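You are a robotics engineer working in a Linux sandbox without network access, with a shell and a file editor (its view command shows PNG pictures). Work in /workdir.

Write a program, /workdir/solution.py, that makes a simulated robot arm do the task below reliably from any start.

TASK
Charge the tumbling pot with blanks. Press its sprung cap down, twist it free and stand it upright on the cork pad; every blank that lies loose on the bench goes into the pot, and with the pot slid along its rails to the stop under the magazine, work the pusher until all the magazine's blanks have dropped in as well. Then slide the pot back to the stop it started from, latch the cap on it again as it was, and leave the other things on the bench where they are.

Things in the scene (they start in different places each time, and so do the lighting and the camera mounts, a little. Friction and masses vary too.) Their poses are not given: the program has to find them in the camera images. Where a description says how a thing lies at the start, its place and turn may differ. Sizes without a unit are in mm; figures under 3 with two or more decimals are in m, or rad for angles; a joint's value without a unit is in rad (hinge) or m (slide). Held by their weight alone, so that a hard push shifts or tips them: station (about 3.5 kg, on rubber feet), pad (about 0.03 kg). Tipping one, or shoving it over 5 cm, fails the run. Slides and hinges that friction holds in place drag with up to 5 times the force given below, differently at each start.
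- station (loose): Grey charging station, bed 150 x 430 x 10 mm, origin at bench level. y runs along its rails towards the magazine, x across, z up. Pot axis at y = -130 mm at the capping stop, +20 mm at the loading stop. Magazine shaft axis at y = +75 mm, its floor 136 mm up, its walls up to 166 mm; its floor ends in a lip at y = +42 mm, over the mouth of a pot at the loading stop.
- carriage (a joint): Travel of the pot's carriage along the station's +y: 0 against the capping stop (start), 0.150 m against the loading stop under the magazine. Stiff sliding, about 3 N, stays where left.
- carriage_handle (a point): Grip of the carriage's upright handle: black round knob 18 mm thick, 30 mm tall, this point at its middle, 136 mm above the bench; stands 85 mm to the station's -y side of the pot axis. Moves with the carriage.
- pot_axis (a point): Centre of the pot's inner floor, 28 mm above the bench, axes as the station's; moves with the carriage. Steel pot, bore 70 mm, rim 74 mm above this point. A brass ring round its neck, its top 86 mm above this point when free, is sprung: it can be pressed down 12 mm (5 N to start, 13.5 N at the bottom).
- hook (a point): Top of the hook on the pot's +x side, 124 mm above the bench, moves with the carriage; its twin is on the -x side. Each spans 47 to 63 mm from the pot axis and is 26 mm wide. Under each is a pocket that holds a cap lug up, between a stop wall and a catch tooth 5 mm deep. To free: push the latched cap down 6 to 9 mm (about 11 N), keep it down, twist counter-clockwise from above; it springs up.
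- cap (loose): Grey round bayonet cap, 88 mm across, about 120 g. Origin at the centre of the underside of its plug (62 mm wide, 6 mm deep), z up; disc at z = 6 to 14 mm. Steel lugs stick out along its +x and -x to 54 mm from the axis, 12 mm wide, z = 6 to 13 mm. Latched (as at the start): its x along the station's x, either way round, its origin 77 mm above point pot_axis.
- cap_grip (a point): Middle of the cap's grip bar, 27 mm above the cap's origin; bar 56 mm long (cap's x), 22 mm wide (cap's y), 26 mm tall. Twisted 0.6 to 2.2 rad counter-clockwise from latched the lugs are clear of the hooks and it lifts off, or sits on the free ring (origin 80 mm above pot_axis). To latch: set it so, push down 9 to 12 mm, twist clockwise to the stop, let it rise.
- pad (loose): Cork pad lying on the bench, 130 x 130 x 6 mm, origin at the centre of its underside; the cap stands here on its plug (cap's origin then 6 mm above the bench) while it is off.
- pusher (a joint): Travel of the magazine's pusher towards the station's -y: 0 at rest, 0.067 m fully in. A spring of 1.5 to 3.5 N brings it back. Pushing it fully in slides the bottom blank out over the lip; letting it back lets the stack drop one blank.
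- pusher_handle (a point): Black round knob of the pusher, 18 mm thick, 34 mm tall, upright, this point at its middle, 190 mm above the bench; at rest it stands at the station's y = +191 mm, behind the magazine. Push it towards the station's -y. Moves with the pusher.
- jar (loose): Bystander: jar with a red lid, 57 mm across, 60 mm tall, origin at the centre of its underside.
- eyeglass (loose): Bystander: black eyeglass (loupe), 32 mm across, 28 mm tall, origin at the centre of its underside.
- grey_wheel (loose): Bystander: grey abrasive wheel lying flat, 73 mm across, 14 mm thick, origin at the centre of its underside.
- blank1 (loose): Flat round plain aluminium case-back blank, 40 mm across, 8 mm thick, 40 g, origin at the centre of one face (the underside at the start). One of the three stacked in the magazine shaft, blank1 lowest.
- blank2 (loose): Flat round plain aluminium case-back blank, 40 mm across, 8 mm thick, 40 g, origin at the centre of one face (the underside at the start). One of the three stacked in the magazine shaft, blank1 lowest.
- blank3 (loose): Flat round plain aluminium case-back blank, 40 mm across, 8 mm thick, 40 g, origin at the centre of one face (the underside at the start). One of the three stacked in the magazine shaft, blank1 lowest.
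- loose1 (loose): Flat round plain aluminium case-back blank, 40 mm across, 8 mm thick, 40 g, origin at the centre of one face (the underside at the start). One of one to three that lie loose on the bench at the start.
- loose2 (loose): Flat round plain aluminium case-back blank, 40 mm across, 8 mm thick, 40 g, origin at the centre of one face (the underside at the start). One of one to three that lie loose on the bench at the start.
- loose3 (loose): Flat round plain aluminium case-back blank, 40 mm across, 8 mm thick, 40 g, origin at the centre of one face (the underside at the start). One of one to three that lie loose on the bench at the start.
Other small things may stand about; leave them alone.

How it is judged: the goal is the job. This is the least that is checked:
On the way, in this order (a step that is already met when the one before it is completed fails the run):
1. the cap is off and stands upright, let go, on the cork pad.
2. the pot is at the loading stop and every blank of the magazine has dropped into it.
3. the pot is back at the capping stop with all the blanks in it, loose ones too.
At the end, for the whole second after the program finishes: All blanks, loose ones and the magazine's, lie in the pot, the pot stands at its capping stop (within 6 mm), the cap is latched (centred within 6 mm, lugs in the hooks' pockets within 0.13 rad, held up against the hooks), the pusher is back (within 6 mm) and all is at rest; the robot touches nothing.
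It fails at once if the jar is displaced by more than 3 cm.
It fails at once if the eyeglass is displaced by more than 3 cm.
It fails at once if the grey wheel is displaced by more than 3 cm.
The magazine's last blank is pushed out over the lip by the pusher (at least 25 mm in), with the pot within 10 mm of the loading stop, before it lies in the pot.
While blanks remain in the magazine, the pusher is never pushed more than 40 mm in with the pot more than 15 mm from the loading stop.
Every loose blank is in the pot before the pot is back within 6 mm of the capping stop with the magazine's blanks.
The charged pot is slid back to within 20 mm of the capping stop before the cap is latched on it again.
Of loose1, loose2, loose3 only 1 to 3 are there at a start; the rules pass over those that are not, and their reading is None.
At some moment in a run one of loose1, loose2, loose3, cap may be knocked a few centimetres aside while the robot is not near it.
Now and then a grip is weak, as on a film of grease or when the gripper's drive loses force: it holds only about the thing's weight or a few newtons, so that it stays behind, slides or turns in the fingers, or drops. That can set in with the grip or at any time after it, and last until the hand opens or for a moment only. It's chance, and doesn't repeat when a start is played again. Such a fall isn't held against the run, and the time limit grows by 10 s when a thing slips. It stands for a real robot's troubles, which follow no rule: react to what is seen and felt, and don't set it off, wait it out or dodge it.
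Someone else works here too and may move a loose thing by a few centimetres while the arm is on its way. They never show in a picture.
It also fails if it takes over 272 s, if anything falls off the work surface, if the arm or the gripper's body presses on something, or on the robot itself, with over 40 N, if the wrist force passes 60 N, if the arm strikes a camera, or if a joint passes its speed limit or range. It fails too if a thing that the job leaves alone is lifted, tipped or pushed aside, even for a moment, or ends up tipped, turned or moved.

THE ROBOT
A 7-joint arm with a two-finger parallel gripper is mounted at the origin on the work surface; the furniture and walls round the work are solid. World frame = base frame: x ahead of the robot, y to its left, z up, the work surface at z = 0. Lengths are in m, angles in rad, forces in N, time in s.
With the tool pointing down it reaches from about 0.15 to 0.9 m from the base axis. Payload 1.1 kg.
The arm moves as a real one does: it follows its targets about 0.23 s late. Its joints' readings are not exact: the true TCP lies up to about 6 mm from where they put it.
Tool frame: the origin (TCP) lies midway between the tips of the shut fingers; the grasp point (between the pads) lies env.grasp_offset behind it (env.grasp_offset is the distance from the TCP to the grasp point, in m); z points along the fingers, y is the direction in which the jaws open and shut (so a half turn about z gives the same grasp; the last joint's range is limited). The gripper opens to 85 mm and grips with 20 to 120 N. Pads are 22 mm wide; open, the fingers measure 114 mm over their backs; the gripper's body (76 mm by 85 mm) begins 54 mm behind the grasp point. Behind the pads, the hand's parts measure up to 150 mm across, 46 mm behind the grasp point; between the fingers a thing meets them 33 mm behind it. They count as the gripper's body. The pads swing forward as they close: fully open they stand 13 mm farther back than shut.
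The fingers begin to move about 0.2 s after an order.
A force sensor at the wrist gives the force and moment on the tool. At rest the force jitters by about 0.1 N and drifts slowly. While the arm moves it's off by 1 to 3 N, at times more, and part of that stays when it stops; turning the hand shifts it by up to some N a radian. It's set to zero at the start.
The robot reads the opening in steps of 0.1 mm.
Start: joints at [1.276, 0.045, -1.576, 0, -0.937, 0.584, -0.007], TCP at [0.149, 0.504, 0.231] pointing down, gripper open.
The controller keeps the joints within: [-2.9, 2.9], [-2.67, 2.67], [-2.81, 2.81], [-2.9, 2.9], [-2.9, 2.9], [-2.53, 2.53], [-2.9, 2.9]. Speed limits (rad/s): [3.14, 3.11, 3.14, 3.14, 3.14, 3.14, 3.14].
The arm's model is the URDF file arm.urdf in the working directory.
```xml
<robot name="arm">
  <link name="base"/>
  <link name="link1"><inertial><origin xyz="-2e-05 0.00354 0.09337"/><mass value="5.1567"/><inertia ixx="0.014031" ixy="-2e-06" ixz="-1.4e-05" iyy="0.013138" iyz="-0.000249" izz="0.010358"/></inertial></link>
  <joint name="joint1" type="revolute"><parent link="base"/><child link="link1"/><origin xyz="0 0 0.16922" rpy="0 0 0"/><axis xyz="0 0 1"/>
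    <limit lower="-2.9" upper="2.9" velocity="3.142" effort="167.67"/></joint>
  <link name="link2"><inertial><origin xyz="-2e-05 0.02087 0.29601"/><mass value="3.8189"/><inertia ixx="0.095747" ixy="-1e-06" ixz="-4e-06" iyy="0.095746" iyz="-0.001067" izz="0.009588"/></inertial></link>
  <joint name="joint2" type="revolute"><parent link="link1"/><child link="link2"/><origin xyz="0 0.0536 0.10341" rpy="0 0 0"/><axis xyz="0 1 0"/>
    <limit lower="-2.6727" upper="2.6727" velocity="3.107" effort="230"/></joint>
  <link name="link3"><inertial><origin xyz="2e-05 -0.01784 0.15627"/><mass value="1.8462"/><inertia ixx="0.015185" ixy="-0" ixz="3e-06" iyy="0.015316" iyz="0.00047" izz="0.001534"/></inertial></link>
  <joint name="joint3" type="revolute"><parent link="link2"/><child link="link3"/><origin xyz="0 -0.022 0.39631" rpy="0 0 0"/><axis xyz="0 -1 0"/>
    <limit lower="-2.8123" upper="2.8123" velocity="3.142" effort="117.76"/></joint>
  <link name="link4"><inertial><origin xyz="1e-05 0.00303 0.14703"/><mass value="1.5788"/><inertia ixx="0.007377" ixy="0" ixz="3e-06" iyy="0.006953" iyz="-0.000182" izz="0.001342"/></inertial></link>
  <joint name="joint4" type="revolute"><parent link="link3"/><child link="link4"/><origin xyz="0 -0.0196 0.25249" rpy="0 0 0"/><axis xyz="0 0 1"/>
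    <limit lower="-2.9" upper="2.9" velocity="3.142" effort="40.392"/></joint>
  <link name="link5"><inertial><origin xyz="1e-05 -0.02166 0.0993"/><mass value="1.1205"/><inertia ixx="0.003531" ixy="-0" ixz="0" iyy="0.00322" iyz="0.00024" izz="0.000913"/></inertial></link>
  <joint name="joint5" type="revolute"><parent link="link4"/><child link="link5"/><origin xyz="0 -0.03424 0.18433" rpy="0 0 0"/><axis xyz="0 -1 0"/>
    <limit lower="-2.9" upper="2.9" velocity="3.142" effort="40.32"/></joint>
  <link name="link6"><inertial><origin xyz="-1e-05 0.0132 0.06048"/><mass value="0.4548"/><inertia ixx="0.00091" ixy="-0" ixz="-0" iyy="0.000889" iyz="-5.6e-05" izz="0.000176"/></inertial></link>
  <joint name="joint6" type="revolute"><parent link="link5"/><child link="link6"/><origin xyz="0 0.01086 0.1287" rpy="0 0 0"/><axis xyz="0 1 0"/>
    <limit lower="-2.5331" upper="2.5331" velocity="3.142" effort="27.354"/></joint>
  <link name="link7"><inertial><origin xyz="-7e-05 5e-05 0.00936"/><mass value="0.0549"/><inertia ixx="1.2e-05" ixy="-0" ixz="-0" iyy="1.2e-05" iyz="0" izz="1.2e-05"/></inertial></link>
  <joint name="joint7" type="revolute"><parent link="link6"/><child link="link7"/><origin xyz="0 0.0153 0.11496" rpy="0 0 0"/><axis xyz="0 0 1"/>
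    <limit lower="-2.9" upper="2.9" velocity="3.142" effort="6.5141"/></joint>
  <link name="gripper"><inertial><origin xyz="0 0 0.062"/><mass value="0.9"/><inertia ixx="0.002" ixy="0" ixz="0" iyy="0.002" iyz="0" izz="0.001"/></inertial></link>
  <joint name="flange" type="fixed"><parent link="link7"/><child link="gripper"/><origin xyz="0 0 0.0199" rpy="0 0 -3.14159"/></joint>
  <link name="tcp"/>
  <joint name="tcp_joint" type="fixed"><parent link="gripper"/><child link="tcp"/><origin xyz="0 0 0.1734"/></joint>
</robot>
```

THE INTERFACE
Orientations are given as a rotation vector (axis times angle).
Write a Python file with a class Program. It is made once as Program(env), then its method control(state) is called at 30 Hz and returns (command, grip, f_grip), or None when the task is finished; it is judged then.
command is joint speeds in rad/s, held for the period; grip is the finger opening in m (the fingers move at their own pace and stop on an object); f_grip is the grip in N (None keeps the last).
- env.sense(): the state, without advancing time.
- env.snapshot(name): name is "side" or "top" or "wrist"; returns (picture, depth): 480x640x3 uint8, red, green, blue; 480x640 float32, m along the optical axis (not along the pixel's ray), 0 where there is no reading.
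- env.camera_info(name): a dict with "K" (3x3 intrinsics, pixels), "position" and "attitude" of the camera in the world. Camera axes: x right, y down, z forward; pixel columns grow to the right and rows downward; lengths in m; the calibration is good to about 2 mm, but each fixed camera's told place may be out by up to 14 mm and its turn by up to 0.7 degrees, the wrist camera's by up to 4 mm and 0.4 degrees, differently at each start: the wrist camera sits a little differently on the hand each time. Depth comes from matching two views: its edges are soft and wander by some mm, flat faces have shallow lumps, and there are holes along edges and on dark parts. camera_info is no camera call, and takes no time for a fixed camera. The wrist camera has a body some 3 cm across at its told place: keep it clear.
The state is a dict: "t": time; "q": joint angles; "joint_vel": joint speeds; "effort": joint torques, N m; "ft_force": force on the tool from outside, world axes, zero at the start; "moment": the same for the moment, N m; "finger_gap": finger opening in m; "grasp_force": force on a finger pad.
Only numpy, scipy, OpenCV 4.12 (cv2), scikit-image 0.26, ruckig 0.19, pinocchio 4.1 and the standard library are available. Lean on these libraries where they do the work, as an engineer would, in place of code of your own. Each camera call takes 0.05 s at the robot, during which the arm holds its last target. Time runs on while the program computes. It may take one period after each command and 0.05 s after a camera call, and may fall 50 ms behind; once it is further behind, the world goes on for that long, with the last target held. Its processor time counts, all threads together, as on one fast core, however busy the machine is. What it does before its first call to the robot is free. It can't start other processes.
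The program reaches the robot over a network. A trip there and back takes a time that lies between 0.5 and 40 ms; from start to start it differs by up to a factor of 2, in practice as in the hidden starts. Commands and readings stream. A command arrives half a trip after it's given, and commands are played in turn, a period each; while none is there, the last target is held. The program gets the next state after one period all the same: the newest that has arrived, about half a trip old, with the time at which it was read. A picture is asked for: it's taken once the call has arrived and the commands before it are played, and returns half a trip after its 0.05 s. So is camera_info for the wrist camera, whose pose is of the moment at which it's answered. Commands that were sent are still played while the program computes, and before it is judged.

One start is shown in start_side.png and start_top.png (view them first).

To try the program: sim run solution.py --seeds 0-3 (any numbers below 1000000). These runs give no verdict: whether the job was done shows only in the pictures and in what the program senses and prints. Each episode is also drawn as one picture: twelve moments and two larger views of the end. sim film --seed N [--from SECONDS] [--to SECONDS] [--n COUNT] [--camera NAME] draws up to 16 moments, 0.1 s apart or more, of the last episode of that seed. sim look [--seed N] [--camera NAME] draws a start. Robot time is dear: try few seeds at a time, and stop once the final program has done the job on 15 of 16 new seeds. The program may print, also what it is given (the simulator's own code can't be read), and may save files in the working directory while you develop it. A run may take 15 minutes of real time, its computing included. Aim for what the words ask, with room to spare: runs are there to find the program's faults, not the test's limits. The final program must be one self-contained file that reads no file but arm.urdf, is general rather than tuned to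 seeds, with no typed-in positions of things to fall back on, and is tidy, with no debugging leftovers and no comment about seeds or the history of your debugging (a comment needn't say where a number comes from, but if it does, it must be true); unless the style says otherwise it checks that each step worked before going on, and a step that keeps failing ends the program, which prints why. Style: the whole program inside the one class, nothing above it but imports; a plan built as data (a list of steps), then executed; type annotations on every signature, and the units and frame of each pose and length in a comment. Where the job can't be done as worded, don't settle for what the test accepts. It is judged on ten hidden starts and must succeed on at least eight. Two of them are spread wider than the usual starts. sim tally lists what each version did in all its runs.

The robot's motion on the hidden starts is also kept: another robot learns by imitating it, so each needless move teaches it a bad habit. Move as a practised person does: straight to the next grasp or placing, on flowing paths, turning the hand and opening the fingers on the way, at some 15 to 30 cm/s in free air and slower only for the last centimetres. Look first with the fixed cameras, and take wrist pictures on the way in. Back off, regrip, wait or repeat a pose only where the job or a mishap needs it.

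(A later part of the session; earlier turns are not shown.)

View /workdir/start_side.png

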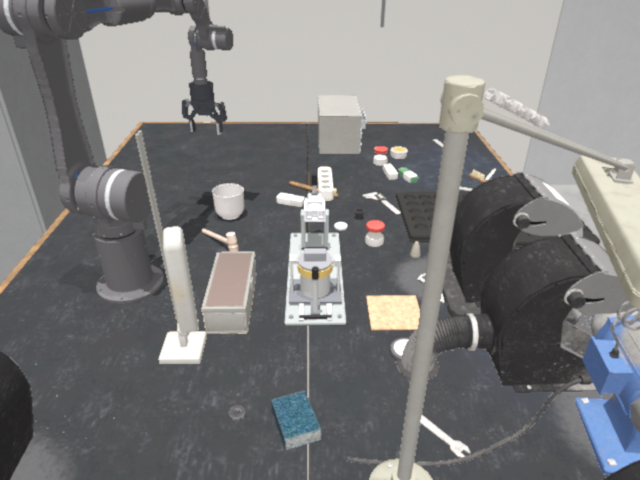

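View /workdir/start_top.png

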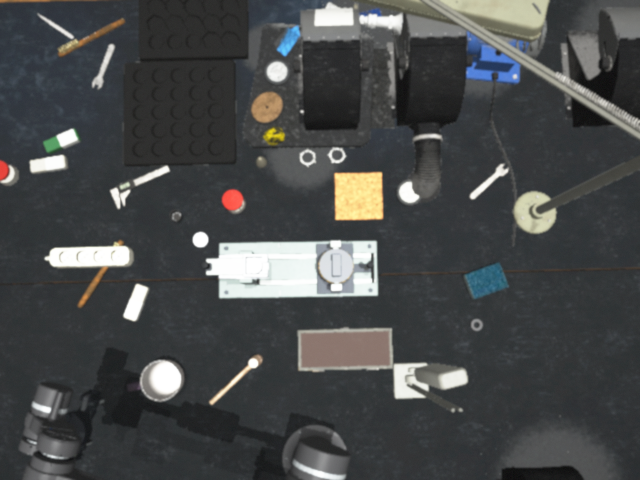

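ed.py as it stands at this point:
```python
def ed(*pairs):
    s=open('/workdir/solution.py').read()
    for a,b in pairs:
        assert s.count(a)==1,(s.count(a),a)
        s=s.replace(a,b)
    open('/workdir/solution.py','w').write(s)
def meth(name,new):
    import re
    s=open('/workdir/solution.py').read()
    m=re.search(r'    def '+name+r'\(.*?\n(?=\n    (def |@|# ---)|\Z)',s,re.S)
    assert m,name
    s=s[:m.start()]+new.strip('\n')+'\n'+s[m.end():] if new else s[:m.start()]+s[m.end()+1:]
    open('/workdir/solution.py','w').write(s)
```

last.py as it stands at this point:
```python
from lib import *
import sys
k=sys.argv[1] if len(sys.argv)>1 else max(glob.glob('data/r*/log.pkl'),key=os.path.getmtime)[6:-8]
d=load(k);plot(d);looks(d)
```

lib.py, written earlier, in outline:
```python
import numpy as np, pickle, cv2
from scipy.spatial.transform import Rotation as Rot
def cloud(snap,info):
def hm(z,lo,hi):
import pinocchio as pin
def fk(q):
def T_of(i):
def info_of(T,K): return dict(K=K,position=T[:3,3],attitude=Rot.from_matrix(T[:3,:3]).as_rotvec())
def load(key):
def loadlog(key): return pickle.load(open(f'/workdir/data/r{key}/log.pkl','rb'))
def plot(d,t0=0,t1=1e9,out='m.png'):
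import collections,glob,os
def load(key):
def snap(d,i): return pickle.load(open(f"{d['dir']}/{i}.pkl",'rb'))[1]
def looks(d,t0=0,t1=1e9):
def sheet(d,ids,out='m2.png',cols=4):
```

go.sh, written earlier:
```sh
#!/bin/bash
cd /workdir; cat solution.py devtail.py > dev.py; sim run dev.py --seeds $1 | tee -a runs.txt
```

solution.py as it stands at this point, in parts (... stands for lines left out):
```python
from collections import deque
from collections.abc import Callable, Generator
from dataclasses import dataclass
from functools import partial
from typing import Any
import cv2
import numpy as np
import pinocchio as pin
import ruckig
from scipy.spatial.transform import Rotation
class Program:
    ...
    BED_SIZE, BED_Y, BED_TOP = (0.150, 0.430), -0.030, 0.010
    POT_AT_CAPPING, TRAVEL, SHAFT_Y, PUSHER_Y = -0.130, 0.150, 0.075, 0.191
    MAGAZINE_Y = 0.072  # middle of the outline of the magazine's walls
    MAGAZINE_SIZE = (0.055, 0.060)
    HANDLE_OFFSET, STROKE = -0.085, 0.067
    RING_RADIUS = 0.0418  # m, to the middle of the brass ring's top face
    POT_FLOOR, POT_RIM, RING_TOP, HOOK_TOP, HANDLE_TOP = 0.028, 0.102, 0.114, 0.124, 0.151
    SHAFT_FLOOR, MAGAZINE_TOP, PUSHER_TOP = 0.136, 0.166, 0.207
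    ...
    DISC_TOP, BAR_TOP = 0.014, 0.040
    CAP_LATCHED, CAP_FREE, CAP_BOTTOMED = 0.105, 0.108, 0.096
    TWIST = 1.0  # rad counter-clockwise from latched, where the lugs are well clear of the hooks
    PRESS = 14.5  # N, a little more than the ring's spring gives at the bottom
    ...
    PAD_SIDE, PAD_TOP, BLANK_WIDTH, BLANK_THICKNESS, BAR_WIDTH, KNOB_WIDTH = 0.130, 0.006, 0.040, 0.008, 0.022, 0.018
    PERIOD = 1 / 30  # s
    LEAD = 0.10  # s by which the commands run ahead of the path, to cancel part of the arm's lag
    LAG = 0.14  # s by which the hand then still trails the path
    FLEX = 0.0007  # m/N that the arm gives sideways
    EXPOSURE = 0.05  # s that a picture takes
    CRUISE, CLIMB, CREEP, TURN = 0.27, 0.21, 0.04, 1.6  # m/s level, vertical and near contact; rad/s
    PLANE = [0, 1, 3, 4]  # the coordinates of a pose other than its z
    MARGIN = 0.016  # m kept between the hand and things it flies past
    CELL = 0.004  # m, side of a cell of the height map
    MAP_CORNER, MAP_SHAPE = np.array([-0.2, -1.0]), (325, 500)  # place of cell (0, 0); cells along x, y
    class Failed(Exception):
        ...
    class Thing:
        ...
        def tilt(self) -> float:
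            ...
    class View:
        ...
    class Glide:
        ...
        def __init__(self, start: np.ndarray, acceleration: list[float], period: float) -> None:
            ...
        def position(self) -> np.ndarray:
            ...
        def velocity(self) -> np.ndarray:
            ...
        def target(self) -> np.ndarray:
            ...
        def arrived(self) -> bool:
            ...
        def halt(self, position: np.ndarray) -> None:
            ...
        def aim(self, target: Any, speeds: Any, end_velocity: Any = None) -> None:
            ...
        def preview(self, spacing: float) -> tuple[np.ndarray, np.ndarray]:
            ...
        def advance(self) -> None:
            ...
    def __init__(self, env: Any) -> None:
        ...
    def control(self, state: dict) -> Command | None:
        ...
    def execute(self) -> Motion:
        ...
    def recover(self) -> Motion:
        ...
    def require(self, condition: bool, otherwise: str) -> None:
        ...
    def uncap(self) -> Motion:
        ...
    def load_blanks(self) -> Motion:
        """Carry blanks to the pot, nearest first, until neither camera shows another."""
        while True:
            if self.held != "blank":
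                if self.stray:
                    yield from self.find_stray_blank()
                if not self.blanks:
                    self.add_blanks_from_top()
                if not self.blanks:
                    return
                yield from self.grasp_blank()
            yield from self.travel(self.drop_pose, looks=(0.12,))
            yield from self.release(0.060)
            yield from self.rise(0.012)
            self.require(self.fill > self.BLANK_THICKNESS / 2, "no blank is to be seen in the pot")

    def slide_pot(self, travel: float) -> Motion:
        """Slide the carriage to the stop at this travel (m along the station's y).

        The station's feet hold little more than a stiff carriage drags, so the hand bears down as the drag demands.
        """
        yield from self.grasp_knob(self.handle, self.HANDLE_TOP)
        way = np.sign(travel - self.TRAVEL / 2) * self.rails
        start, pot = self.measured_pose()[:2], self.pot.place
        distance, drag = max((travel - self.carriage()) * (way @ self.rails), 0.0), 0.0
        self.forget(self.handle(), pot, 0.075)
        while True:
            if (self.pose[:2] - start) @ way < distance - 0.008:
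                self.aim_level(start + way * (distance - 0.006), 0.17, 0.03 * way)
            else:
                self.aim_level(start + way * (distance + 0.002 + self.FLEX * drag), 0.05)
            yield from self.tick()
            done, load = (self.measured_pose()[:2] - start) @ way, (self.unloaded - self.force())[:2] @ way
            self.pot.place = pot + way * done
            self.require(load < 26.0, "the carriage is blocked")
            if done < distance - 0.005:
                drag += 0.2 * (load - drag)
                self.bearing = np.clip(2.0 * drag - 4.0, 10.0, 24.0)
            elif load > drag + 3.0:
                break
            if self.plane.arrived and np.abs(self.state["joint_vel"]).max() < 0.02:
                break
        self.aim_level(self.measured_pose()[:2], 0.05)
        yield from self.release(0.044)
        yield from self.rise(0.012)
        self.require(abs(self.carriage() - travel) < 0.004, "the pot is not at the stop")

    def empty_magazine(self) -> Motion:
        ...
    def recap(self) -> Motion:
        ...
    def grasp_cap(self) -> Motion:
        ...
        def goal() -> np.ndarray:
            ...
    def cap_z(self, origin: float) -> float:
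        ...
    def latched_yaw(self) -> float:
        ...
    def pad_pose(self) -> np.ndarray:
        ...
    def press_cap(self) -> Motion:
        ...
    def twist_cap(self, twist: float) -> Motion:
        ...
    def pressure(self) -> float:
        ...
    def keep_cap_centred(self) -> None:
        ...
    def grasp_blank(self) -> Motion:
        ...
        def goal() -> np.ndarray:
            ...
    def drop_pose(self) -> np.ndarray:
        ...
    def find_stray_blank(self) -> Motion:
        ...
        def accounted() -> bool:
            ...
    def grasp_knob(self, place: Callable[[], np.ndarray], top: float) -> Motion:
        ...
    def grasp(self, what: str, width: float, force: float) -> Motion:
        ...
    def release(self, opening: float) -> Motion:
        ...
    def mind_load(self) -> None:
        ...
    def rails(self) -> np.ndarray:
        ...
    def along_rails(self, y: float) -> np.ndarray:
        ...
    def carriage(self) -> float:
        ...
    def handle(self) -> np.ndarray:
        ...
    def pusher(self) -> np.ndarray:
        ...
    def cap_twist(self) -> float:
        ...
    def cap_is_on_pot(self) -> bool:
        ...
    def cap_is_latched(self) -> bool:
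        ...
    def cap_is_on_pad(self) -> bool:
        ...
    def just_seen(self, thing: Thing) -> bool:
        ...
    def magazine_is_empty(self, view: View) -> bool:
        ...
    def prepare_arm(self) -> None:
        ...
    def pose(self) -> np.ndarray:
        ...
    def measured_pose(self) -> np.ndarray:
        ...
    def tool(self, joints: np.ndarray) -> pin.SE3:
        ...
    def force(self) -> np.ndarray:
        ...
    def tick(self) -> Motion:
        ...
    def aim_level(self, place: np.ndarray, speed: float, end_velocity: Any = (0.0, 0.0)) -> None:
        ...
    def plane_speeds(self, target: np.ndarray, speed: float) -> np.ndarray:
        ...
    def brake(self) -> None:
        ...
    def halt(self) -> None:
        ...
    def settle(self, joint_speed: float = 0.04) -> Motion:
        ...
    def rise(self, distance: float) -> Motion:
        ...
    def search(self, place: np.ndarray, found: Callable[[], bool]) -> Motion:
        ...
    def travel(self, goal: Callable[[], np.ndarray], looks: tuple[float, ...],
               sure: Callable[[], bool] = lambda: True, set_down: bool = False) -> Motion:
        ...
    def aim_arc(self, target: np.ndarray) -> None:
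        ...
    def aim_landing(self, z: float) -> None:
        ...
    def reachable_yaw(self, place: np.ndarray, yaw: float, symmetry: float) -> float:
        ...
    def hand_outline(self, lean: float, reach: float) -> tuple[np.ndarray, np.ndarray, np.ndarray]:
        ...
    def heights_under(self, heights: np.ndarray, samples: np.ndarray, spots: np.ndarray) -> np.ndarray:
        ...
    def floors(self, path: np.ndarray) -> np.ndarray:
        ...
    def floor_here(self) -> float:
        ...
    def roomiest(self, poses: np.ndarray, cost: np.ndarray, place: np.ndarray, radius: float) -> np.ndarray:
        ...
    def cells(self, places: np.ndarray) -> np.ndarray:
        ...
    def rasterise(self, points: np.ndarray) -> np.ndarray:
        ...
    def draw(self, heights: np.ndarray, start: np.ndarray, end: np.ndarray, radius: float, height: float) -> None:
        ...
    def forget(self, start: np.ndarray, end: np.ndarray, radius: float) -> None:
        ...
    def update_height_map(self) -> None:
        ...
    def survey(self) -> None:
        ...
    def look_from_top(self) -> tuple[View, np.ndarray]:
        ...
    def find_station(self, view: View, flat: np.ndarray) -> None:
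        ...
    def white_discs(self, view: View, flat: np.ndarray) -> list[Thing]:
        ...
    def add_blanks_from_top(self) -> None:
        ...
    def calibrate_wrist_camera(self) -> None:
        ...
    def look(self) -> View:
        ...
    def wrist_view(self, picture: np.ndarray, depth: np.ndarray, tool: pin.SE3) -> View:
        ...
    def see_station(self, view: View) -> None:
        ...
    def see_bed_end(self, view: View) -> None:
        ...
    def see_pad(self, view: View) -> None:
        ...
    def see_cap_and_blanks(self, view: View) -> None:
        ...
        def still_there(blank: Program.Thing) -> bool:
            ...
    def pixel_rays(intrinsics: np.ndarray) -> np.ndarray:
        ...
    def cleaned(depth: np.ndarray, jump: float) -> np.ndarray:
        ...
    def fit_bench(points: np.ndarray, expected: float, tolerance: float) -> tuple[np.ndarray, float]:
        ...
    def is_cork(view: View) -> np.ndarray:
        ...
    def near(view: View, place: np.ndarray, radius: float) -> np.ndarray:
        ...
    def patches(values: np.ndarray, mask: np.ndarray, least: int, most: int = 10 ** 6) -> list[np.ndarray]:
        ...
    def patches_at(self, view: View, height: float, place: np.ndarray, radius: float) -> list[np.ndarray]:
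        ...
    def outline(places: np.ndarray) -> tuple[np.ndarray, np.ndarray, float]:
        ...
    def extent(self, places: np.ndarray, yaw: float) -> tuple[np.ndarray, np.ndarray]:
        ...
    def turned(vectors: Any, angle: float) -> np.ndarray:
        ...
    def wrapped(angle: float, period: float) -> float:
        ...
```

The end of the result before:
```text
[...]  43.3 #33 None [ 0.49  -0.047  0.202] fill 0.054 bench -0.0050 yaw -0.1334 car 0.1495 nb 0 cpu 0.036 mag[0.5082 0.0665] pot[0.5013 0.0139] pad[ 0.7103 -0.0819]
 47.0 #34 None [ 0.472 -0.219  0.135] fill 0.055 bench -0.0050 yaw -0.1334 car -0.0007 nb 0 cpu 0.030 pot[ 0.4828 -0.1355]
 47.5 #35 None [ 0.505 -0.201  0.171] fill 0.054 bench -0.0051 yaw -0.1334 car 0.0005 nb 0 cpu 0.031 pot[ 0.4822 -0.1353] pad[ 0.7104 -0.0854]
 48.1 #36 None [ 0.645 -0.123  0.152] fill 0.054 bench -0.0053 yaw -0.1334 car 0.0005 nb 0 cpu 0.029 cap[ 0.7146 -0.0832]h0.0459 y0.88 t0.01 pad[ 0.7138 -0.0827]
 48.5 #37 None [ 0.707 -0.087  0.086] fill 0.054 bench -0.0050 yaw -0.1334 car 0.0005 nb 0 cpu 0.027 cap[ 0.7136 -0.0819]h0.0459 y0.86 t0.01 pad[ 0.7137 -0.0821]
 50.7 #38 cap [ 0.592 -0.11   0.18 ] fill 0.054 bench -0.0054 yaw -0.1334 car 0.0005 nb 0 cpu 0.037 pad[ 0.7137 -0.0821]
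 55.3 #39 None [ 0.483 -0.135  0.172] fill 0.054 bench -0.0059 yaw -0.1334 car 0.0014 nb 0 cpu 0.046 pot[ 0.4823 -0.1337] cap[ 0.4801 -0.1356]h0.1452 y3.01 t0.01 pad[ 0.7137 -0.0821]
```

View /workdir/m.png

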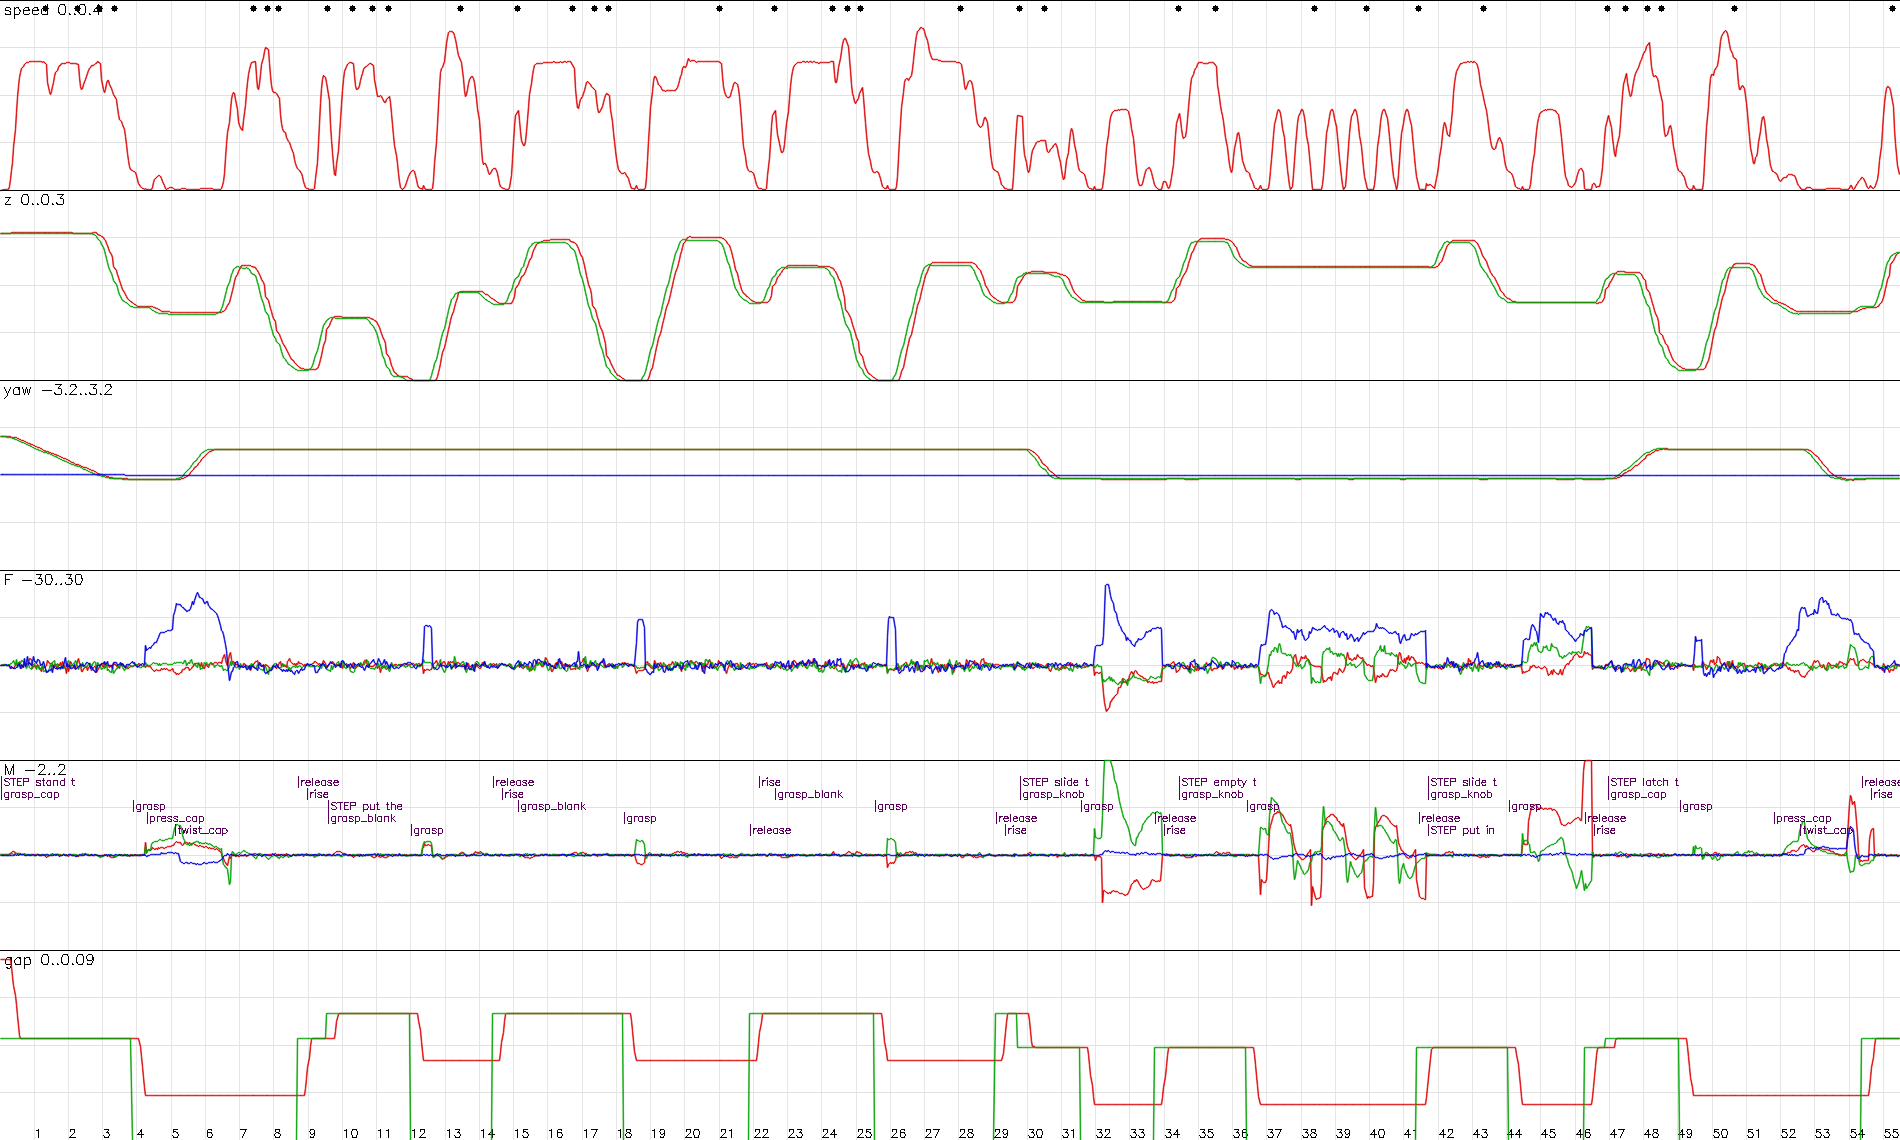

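```bash
cd /workdir; python - <<'E'
from ed import *
ed(("""        while True:
            if (self.pose[:2] - start) @ way < distance - 0.008:
                self.aim_level(start + way * (distance - 0.006), 0.17, 0.03 * way)
            else:
                self.aim_level(start + way * (distance + 0.002 + self.FLEX * drag), 0.05)
""","""        origin = self.pose[:2] + way * ((start - self.pose[:2]) @ way)
        self.aim_level(origin + way * (distance - 0.006), 0.17, 0.03 * way)
        while True:
            if (self.pose[:2] - origin) @ way > distance - 0.008:
                self.aim_level(origin + way * (distance + 0.002 + self.FLEX * drag), 0.05)
"""))
E
./go.sh 18,7,14,21
```

```text
seed 18: ran (54.06 s, 0.11 s of it while the program computed)
  peaks (forces smoothed over 0.04 s; joint_speed as a share of its limit): {'wrist_N': 26.5, 'joint_speed': 0.55}; upsets: ['pad was moved 35 mm at 7.6 s', 'loose2 knocked at 7.8 s']
  printed:
    key 0.3413_-0.0202
    mount [ 0.0799  0.0092 -0.1385] blanks 2
    At 12.2 s, trying to put the loose blanks into the pot: the thing to be grasped is not where it was.
    Done: the pot is charged and capped.
seed 7: ran (57.67 s, 0.05 s of it while the program computed)
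  peaks (forces smoothed over 0.04 s; joint_speed as a share of its limit): {'wrist_N': 28.55, 'joint_speed': 0.52}; upsets: ['loose3 knocked at 30.8 s']
  printed:
    key 0.3631_0.0014
    mount [ 0.0777  0.0109 -0.1401] blanks 2
    At 45.2 s, trying to latch the cap on the pot: the cap has slipped from the fingers.
    At 50.6 s, trying to latch the cap on the pot: the cap will not go down.
    Done: the pot is charged and capped.
seed 14: ran (43.16 s, 0.07 s of it while the program computed)
  peaks (forces smoothed over 0.04 s; joint_speed as a share of its limit): {'wrist_N': 24.1, 'joint_speed': 0.42}
  printed:
    key 0.3431_-0.0047
    mount [ 0.0796  0.0088 -0.1409] blanks 1
    Done: the pot is charged and capped.
seed 21: ran (45.31 s, 0.08 s of it while the program computed)
  peaks (forces smoothed over 0.04 s; joint_speed as a share of its limit): {'wrist_N': 24.5, 'joint_speed': 0.58}
  printed:
    key 0.3669_-0.0175
    mount [ 0.0764  0.0098 -0.1405] blanks 1
    Done: the pot is charged and capped.
seed 7 drawn, picture: /workdir/pics/film_12_7.png
seed 14 drawn, picture: /workdir/pics/film_12_14.png
seed 18 drawn, picture: /workdir/pics/film_12_18.png
seed 21 drawn, picture: /workdir/pics/film_12_21.png
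4 run
```

View /workdir/pics/film_12_18.png

```bash
cd /workdir; python last.py 0.3413; python -c "
from lib import *
d=load('0.3631');looks(d,41);trace(d,44,45.4,2);trace(d,49,50.8,3);sheet(d,[l['i'] for l in d['looks'] if l['t']>43][:12])"
```

View /workdir/m2.png

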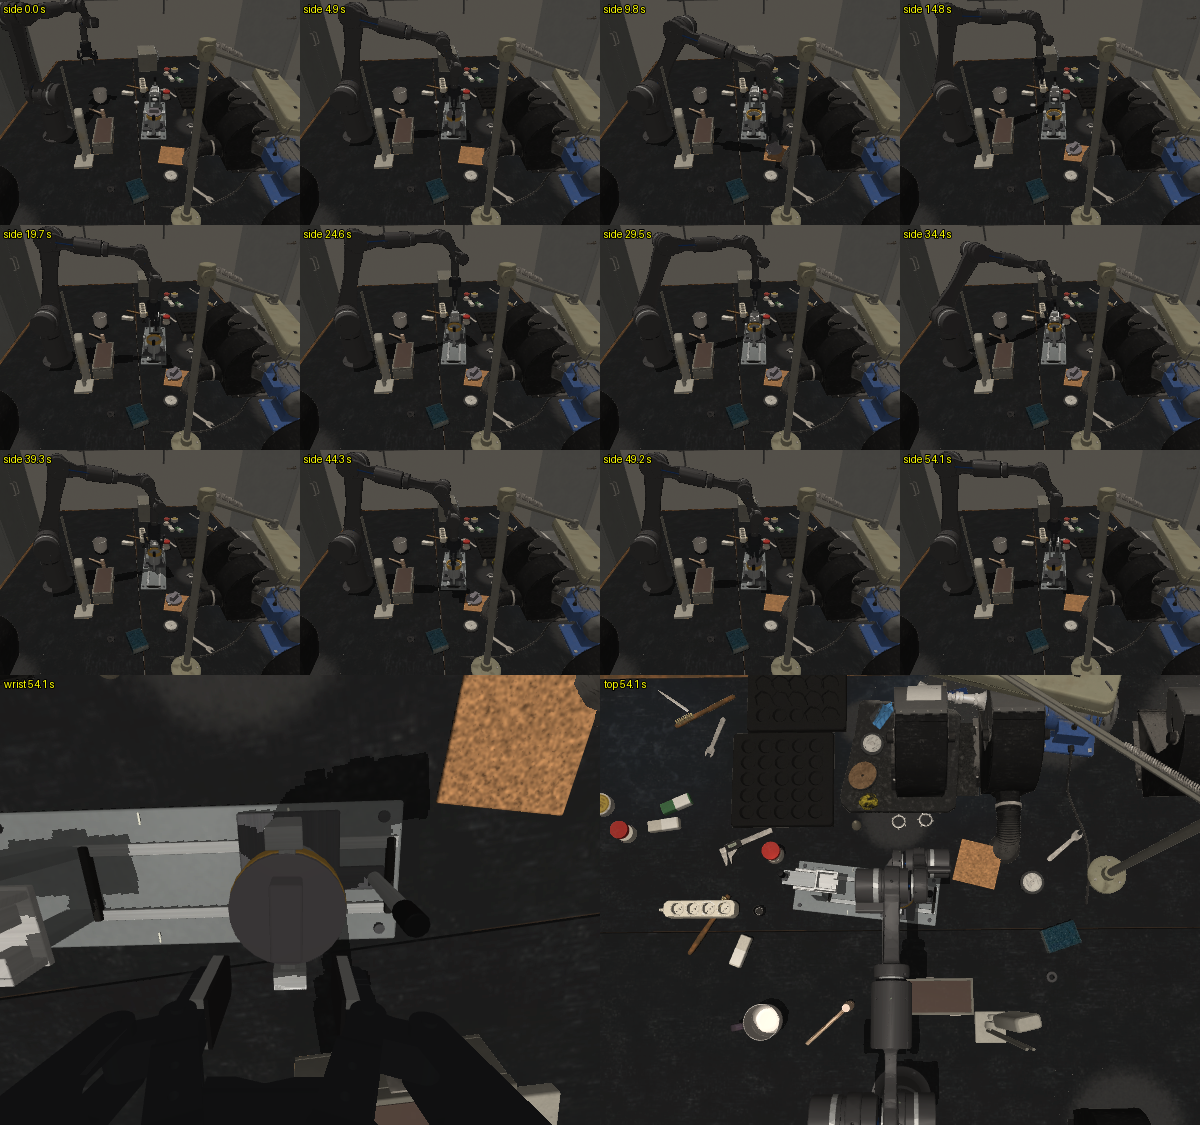

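```text
  1.2 #2 None [0.261 0.38  0.233] fill 0.000 bench -0.0056 yaw -0.1222 car 0.0005 nb 2 cpu 0.024 b0[0.4839 0.3322]h0.0083
  2.1 #3 None [0.414 0.204 0.233] fill 0.000 bench -0.0055 yaw -0.1222 car 0.0005 nb 2 cpu 0.028 b0[0.4864 0.3329]h0.0082
  2.8 #4 None [0.528 0.076 0.232] fill 0.000 bench -0.0057 yaw -0.1364 car 0.0017 nb 2 cpu 0.032 mag[0.6078 0.1996] pot[0.5805 0.0007] cap[0.5804 0.0004]h0.1457 y3.00 t0.00 pad[ 0.6455 -0.2543] b0[0.488  0.3333]h0.0082
  3.3 #5 None [0.582 0.008 0.182] fill 0.000 bench -0.0058 yaw -0.1364 car 0.0018 nb 2 cpu 0.037 pot[0.5809 0.0003] cap[0.581  0.0003]h0.1457 y3.01 t0.00 pad[ 0.6457 -0.2536]
  7.4 #6 cap [ 0.6   -0.109  0.181] fill 0.001 bench -0.0062 yaw -0.1364 car 0.0010 nb 2 cpu 0.045 pot[ 0.5831 -0.0009] pad[ 0.6462 -0.2537]
  7.8 #7 cap [ 0.616 -0.206  0.149] fill 0.001 bench -0.0063 yaw -0.1364 car -0.0004 nb 2 cpu 0.037 pad[ 0.6784 -0.2385]
  8.4 #8 cap [ 0.648 -0.238  0.073] fill 0.001 bench -0.0064 yaw -0.1364 car -0.0011 nb 2 cpu 0.048 pad[ 0.6787 -0.2375]
  9.9 #9 None [ 0.667 -0.216  0.069] fill 0.001 bench -0.0065 yaw -0.1364 car -0.0012 nb 2 cpu 0.035 cap[ 0.6662 -0.2161]h0.0461 y0.86 t0.01 pad[ 0.6788 -0.2372]
 10.9 #10 None [ 0.727 -0.07   0.13 ] fill 0.001 bench -0.0067 yaw -0.1364 car -0.0011 nb 2 cpu 0.033 pad[ 0.679  -0.2361]
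 11.6 #11 None [0.776 0.072 0.117] fill 0.001 bench -0.0069 yaw -0.1364 car 0.0005 nb 2 cpu 0.034 pad[ 0.6756 -0.2345]
 12.2 #12 None [0.804 0.123 0.048] fill 0.001 bench -0.0070 yaw -0.1364 car 0.0005 nb 2 cpu 0.041
 13.2 #13 None [0.802 0.124 0.082] fill 0.001 bench -0.0073 yaw -0.1364 car 0.0005 nb 1 cpu 0.035
 14.6 #14 None [0.577 0.273 0.212] fill 0.001 bench -0.0070 yaw -0.1364 car -0.0015 nb 1 cpu 0.031 mag[0.6055 0.2019] b0[0.4585 0.2994]h0.0079
 15.1 #15 None [0.478 0.308 0.129] fill 0.001 bench -0.0066 yaw -0.1364 car -0.0015 nb 1 cpu 0.029 b0[0.4573 0.2965]h0.0079
 15.5 #16 None [0.459 0.299 0.052] fill 0.001 bench -0.0063 yaw -0.1364 car -0.0015 nb 1 cpu 0.033 b0[0.4572 0.2966]h0.0079
 17.8 #17 blank [0.525 0.136 0.139] fill 0.001 bench -0.0058 yaw -0.1364 car 0.0004 nb 0 cpu 0.033 pot[0.579  0.0016]
 19.5 #18 None [0.578 0.001 0.136] fill 0.009 bench -0.0058 yaw -0.1364 car 0.0024 nb 0 cpu 0.040 pot[0.5815 0.0002] pad[ 0.6756 -0.2345]
 20.0 #20 None [ 0.578 -0.025  0.17 ] fill 0.009 bench -0.0060 yaw -0.1364 car 0.0014 nb 0 cpu 0.050 pot[ 0.5821 -0.0003] cap[ 0.6643 -0.2165]h0.0461 y0.85 t0.01 pad[ 0.6767 -0.2364]
 23.7 #21 None [0.588 0.066 0.138] fill 0.009 bench -0.0060 yaw -0.1364 car 0.1514 nb 0 cpu 0.035 pot[0.6009 0.148 ] pad[ 0.6759 -0.2362]
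 24.8 #22 None [0.613 0.245 0.224] fill 0.009 bench -0.0066 yaw -0.1364 car 0.1511 nb 0 cpu 0.037 mag[0.6061 0.2021] pot[0.599  0.1512]
 27.8 #23 knob [0.623 0.32  0.178] fill 0.009 bench -0.0067 yaw -0.1364 car 0.1517 nb 1 cpu 0.038 mag[0.6044 0.2024] pot[0.5975 0.1521] b0[0.6242 0.3645]h0.0081
 29.4 #24 knob [0.623 0.32  0.178] fill 0.009 bench -0.0067 yaw -0.1364 car 0.1518 nb 1 cpu 0.026 mag[0.6048 0.2025] pot[0.5974 0.1524] b0[0.6241 0.3636]h0.0081
 30.9 #25 knob [0.623 0.32  0.178] fill 0.009 bench -0.0067 yaw -0.1364 car 0.1521 nb 1 cpu 0.040 mag[0.6048 0.2022] pot[0.5974 0.1523] b0[0.6239 0.3641]h0.0082
 33.7 #26 None [0.623 0.371 0.129] fill 0.009 bench -0.0068 yaw -0.1364 car 0.1521 nb 1 cpu 0.036 b0[0.6224 0.3637]h0.0079
 34.1 #27 None [0.621 0.37  0.055] fill 0.009 bench -0.0067 yaw -0.1364 car 0.1521 nb 1 cpu 0.032 b0[0.6226 0.3634]h0.0081
 37.2 #28 blank [0.607 0.231 0.228] fill 0.009 bench -0.0067 yaw -0.1364 car 0.1521 nb 0 cpu 0.024
 39.7 #29 None [0.595 0.144 0.135] fill 0.048 bench -0.0065 yaw -0.1364 car 0.1509 nb 0 cpu 0.031 mag[0.6067 0.2009] pot[0.5997 0.1498]
 40.6 #31 None [0.593 0.102 0.177] fill 0.047 bench -0.0062 yaw -0.1364 car 0.1509 nb 0 cpu 0.039 mag[0.6077 0.2006] pot[0.601  0.1495] pad[ 0.675 -0.236]
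 44.4 #32 None [ 0.57  -0.086  0.138] fill 0.048 bench -0.0061 yaw -0.1364 car -0.0001 nb 0 cpu 0.031 pot[ 0.5824 -0.0016] cap[ 0.6648 -0.2167]h0.0460 y0.84 t0.01 pad[ 0.6746 -0.2376]
 45.2 #33 None [ 0.636 -0.171  0.156] fill 0.048 bench -0.0063 yaw -0.1364 car -0.0011 nb 0 cpu 0.031 cap[ 0.6663 -0.216 ]h0.0462 y0.87 t0.00 pad[ 0.678  -0.2378]
 45.6 #34 None [ 0.667 -0.213  0.088] fill 0.048 bench -0.0064 yaw -0.1364 car -0.0017 nb 0 cpu 0.028 cap[ 0.6663 -0.2158]h0.0461 y0.86 t0.00 pad[ 0.6782 -0.237 ]
 47.8 #35 cap [ 0.626 -0.104  0.181] fill 0.048 bench -0.0065 yaw -0.1364 car -0.0007 nb 0 cpu 0.032 pot[ 0.5831 -0.0007] pad[ 0.6782 -0.237 ]
 52.5 #36 None [ 0.584 -0.     0.17 ] fill 0.048 bench -0.0064 yaw -0.1364 car 0.0023 nb 0 cpu 0.039 pot[ 0.5812 -0.0001] cap[ 0.5814 -0.0001]h0.1457 y2.95 t0.00 pad[ 0.6772 -0.2368]
 42.6 #29 None [ 0.52  -0.095  0.138] fill 0.056 bench -0.0057 yaw -0.0921 car -0.0003 nb 0 cpu 0.037 pot[ 0.5275 -0.0129] cap[ 0.6451 -0.2276]h0.0459 y0.84 t0.01 pad[ 0.6653 -0.2431]
 43.4 #30 None [ 0.594 -0.169  0.159] fill 0.056 bench -0.0054 yaw -0.0921 car -0.0011 nb 0 cpu 0.029 pot[ 0.5291 -0.0113] cap[ 0.6437 -0.2261]h0.0461 y0.85 t0.01 pad[ 0.6652 -0.2421]
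 43.8 #31 None [ 0.643 -0.223  0.087] fill 0.056 bench -0.0058 yaw -0.0921 car 0.0009 nb 0 cpu 0.037 cap[ 0.6464 -0.227 ]h0.0461 y0.85 t0.00 pad[ 0.6663 -0.2419]
 46.3 #32 None [ 0.622 -0.182  0.138] fill 0.056 bench -0.0063 yaw -0.0921 car 0.0009 nb 0 cpu 0.031 cap[ 0.6443 -0.2266]h0.0460 y0.85 t0.00 pad[ 0.6669 -0.2418]
 46.9 #33 None [ 0.641 -0.22   0.084] fill 0.056 bench -0.0064 yaw -0.0921 car 0.0010 nb 0 cpu 0.030 cap[ 0.6437 -0.2268]h0.0461 y0.86 t0.00 pad[ 0.6669 -0.2418]
 49.0 #34 cap [ 0.586 -0.111  0.178] fill 0.056 bench -0.0066 yaw -0.0921 car -0.0019 nb 0 cpu 0.028 pot[ 0.5294 -0.0143] pad[ 0.6672 -0.2442]
 51.7 #35 None [ 0.531 -0.014  0.159] fill 0.056 bench -0.0057 yaw -0.0921 car -0.0000 nb 0 cpu 0.028 cap[ 0.5292 -0.0136]h0.1485 y0.90 t0.00 pad[ 0.6669 -0.2425]
 51.7 #36 None [ 0.53  -0.014  0.159] fill 0.056 bench -0.0057 yaw -0.0921 car -0.0003 nb 0 cpu 0.043 cap[ 0.5289 -0.0136]h0.1484 y0.90 t0.00 pad[ 0.6667 -0.2424]
 56.1 #37 None [ 0.53  -0.014  0.171] fill 0.056 bench -0.0057 yaw -0.0921 car 0.0014 nb 0 cpu 0.033 pot[ 0.5266 -0.0115] cap[ 0.5289 -0.0138]h0.1454 y3.06 t0.01 pad[ 0.6666 -0.2424]
44.02 ref 646.2 -226.9 h31.5 0.850 err -0.5 1.6 17.8 0.000 -0.001 F [-0.8  0.5 -1.8] M [0.01 0.01 0.01] gap 48.0 0
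44.08 ref 646.3 -227.0 h28.4 0.850 err -0.3 1.2 12.4 0.001 -0.000 F [ 0.  -1.  -0.4] M [-0.01 -0.01 -0.02] gap 48.0 0
44.15 ref 646.3 -227.0 h25.7 0.850 err 0.3 0.7 9.1 0.001 -0.000 F [ 0.6 -0.4 -0.5] M [ 0.01 -0.   -0.01] gap 48.0 0
44.22 ref 646.3 -227.0 h23.1 0.850 err 0.6 0.3 7.9 0.000 -0.000 F [ 0.1 -0.6 -1.2] M [-0.02 -0.01  0.01] gap 48.0 0
44.28 ref 646.3 -227.0 h20.8 0.850 err 0.9 -0.0 7.4 0.000 -0.001 F [ 0.6 -0.7  0.2] M [-0.01 -0.02 -0.01] gap 48.0 0
44.35 ref 646.3 -227.0 h20.1 0.850 err 1.0 -0.2 5.4 0.000 -0.001 F [-0.7 -0.5  1.1] M [-0.01  0.01  0.  ] gap 48.0 0
44.42 ref 646.3 -227.0 h20.1 0.850 err 0.8 -0.2 3.2 0.000 -0.001 F [-0.1  0.1  0.6] M [0.   0.02 0.02] gap 48.0 0
44.48 ref 646.3 -227.0 h20.1 0.850 err 0.6 -0.2 1.8 0.000 -0.000 F [ 0.1 -0.2  0.4] M [-0.02  0.02  0.02] gap 48.0 0
44.55 ref 646.3 -227.0 h20.1 0.850 err 0.6 -0.2 1.4 -0.000 -0.001 F [ 0.4 -0.4  0.1] M [-0.01  0.02  0.01] gap 39.7 0
44.62 ref 646.3 -227.0 h20.1 0.850 err 0.7 -0.2 1.3 -0.000 -0.001 F [-0.1 -0.2 -0.1] M [-0.01 -0.01 -0.01] gap 29.8 0
44.68 ref 646.3 -227.0 h20.1 0.850 err 0.9 -0.4 1.5 0.000 -0.001 F [-1.   0.2  1.8] M [0.01 0.09 0.02] gap 20.9 62
44.75 ref 646.3 -227.0 h20.4 0.850 err 1.1 -0.5 1.1 0.000 -0.001 F [-0.4  0.1  9.1] M [ 0.1   0.17 -0.  ] gap 20.9 63
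44.82 ref 646.3 -227.0 h22.6 0.850 err 1.1 -0.5 -1.1 0.000 -0.001 F [-0.3  0.2  8. ] M [0.12 0.1  0.01] gap 20.9 63
44.88 ref 646.3 -227.0 h28.3 0.850 err 1.1 -0.5 -6.9 0.000 -0.001 F [ 1.1 -0.4  3.1] M [-0.   -0.2  -0.01] gap 20.9 63
44.95 ref 646.3 -227.0 h38.0 0.850 err 0.9 -0.4 -16.6 0.000 -0.001 F [ 0.5 -0.6 -1.1] M [-0.05 -0.08 -0.  ] gap 21.9 7
45.02 ref 646.3 -226.9 h50.7 0.850 err -0.9 0.2 -27.3 0.000 0.001 F [-0.2  0.2 -2.5] M [-0.05 -0.08  0.  ] gap 21.9 4
45.08 ref 645.8 -226.0 h64.6 0.850 err -2.5 0.0 -33.5 -0.000 0.003 F [-0.9  0.7 -2.6] M [-0.05 -0.   -0.  ] gap 21.9 3
45.15 ref 644.0 -222.7 h78.6 0.851 err -0.1 -3.5 -34.5 -0.001 0.003 F [ 0.1 -0.3 -0.9] M [ 0.02  0.07 -0.  ] gap 21.9 1
45.22 ref 640.2 -215.8 h92.6 0.853 err 4.8 -10.8 -33.0 -0.003 0.001 F [ 0.6 -0.4  0.4] M [-0.05 -0.03  0.01] gap 14.7 0
45.28 ref 634.9 -205.7 h106.6 0.855 err 9.5 -19.2 -31.3 -0.006 -0.001 F [ 0.9 -1.3  0.8] M [-0.06 -0.03  0.  ] gap 3.9 0
45.35 ref 629.2 -193.6 h120.2 0.855 err 13.1 -25.8 -29.1 -0.006 -0.002 F [-0.2  0.7  0.2] M [-0.06 -0.01  0.01] gap 0.0 0
49.08 ref 557.9 -64.8 h184.0 0.896 err 15.7 -24.4 4.3 -0.006 -0.004 F [-0.8  0.3 -1.6] M [ 0.05  0.03 -0.  ] gap 21.0 61
49.18 ref 548.0 -42.2 h184.0 0.899 err 15.1 -28.1 4.9 -0.005 -0.003 F [-0.  -0.2 -1.8] M [-0.02  0.    0.  ] gap 21.0 61
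49.28 ref 539.0 -25.3 h183.8 0.902 err 15.5 -26.4 4.9 -0.006 -0.003 F [-0.4  0.4 -2.1] M [-0.01 -0.01  0.01] gap 21.0 61
49.38 ref 531.6 -16.4 h183.7 0.905 err 14.4 -18.0 4.5 -0.006 -0.003 F [ 1.  -0.1 -0.5] M [ 0.04 -0.02 -0.  ] gap 21.0 61
49.48 ref 529.5 -14.3 h181.3 0.908 err 7.8 -8.0 5.7 -0.004 -0.002 F [-1.4 -0.2 -1.1] M [ 0.03  0.06 -0.  ] gap 21.0 61
49.58 ref 529.4 -14.3 h171.5 0.908 err 2.9 -2.6 13.3 -0.001 -0.002 F [-0.9  0.7 -0.2] M [0.04 0.02 0.  ] gap 21.0 61
49.68 ref 529.4 -14.3 h156.7 0.908 err 0.9 -1.3 21.9 -0.001 -0.002 F [-0.3 -0.3 -0.6] M [-0.01  0.03 -0.01] gap 21.0 61
49.78 ref 529.4 -14.3 h143.3 0.908 err 1.6 -1.0 23.7 -0.001 -0.004 F [ 0.5 -0.3 -0.9] M [-0.01 -0.01 -0.01] gap 21.0 61
49.88 ref 529.4 -14.3 h136.0 0.908 err 0.5 -0.8 15.7 -0.001 -0.001 F [ 0.5 -0.3 -2.3] M [-0.01 -0.   -0.  ] gap 21.0 61
49.98 ref 529.4 -14.3 h132.0 0.908 err -0.5 -0.5 8.6 -0.001 0.001 F [ 0.3  0.3 -1.6] M [-0.02  0.01 -0.  ] gap 21.0 61
50.08 ref 529.4 -14.3 h128.0 0.908 err 0.0 -0.4 7.0 -0.000 0.000 F [-0.8 -1.  -1.9] M [-0.   -0.02 -0.  ] gap 21.0 61
50.18 ref 529.4 -14.3 h125.7 0.908 err 0.2 -0.2 5.4 -0.000 -0.000 F [-0.9 -1.1 -0.3] M [ 0.    0.14 -0.01] gap 21.0 61
50.28 ref 529.4 -14.3 h123.5 0.908 err 0.2 -0.2 4.4 -0.000 -0.000 F [-0.5  0.6 -0.2] M [ 0.01  0.13 -0.01] gap 21.0 61
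50.38 ref 529.4 -14.3 h120.0 0.908 err 0.2 -0.1 5.6 0.000 -0.000 F [-1.5 -0.2 -0.5] M [0.02 0.26 0.01] gap 21.0 61
50.48 ref 529.4 -14.3 h116.5 0.908 err 0.3 -0.1 6.6 0.000 -0.000 F [-3.7  0.1  5.9] M [-0.01  0.46 -0.  ] gap 21.0 63
50.58 ref 529.4 -14.3 h113.0 0.908 err 1.2 -0.1 7.1 0.000 -0.002 F [-2.7  0.7  7.8] M [0.08 0.56 0.01] gap 21.0 63
50.68 ref 529.4 -14.3 h116.3 0.908 err 1.3 -0.0 1.7 0.000 -0.002 F [-4.8  0.7 10.9] M [0.25 1.11 0.  ] gap 21.0 63
50.78 ref 529.4 -14.3 h116.3 0.908 err 0.7 0.3 -0.5 0.001 -0.001 F [-3.7  1.9 10.5] M [0.47 0.53 0.  ] gap 21.0 64
```

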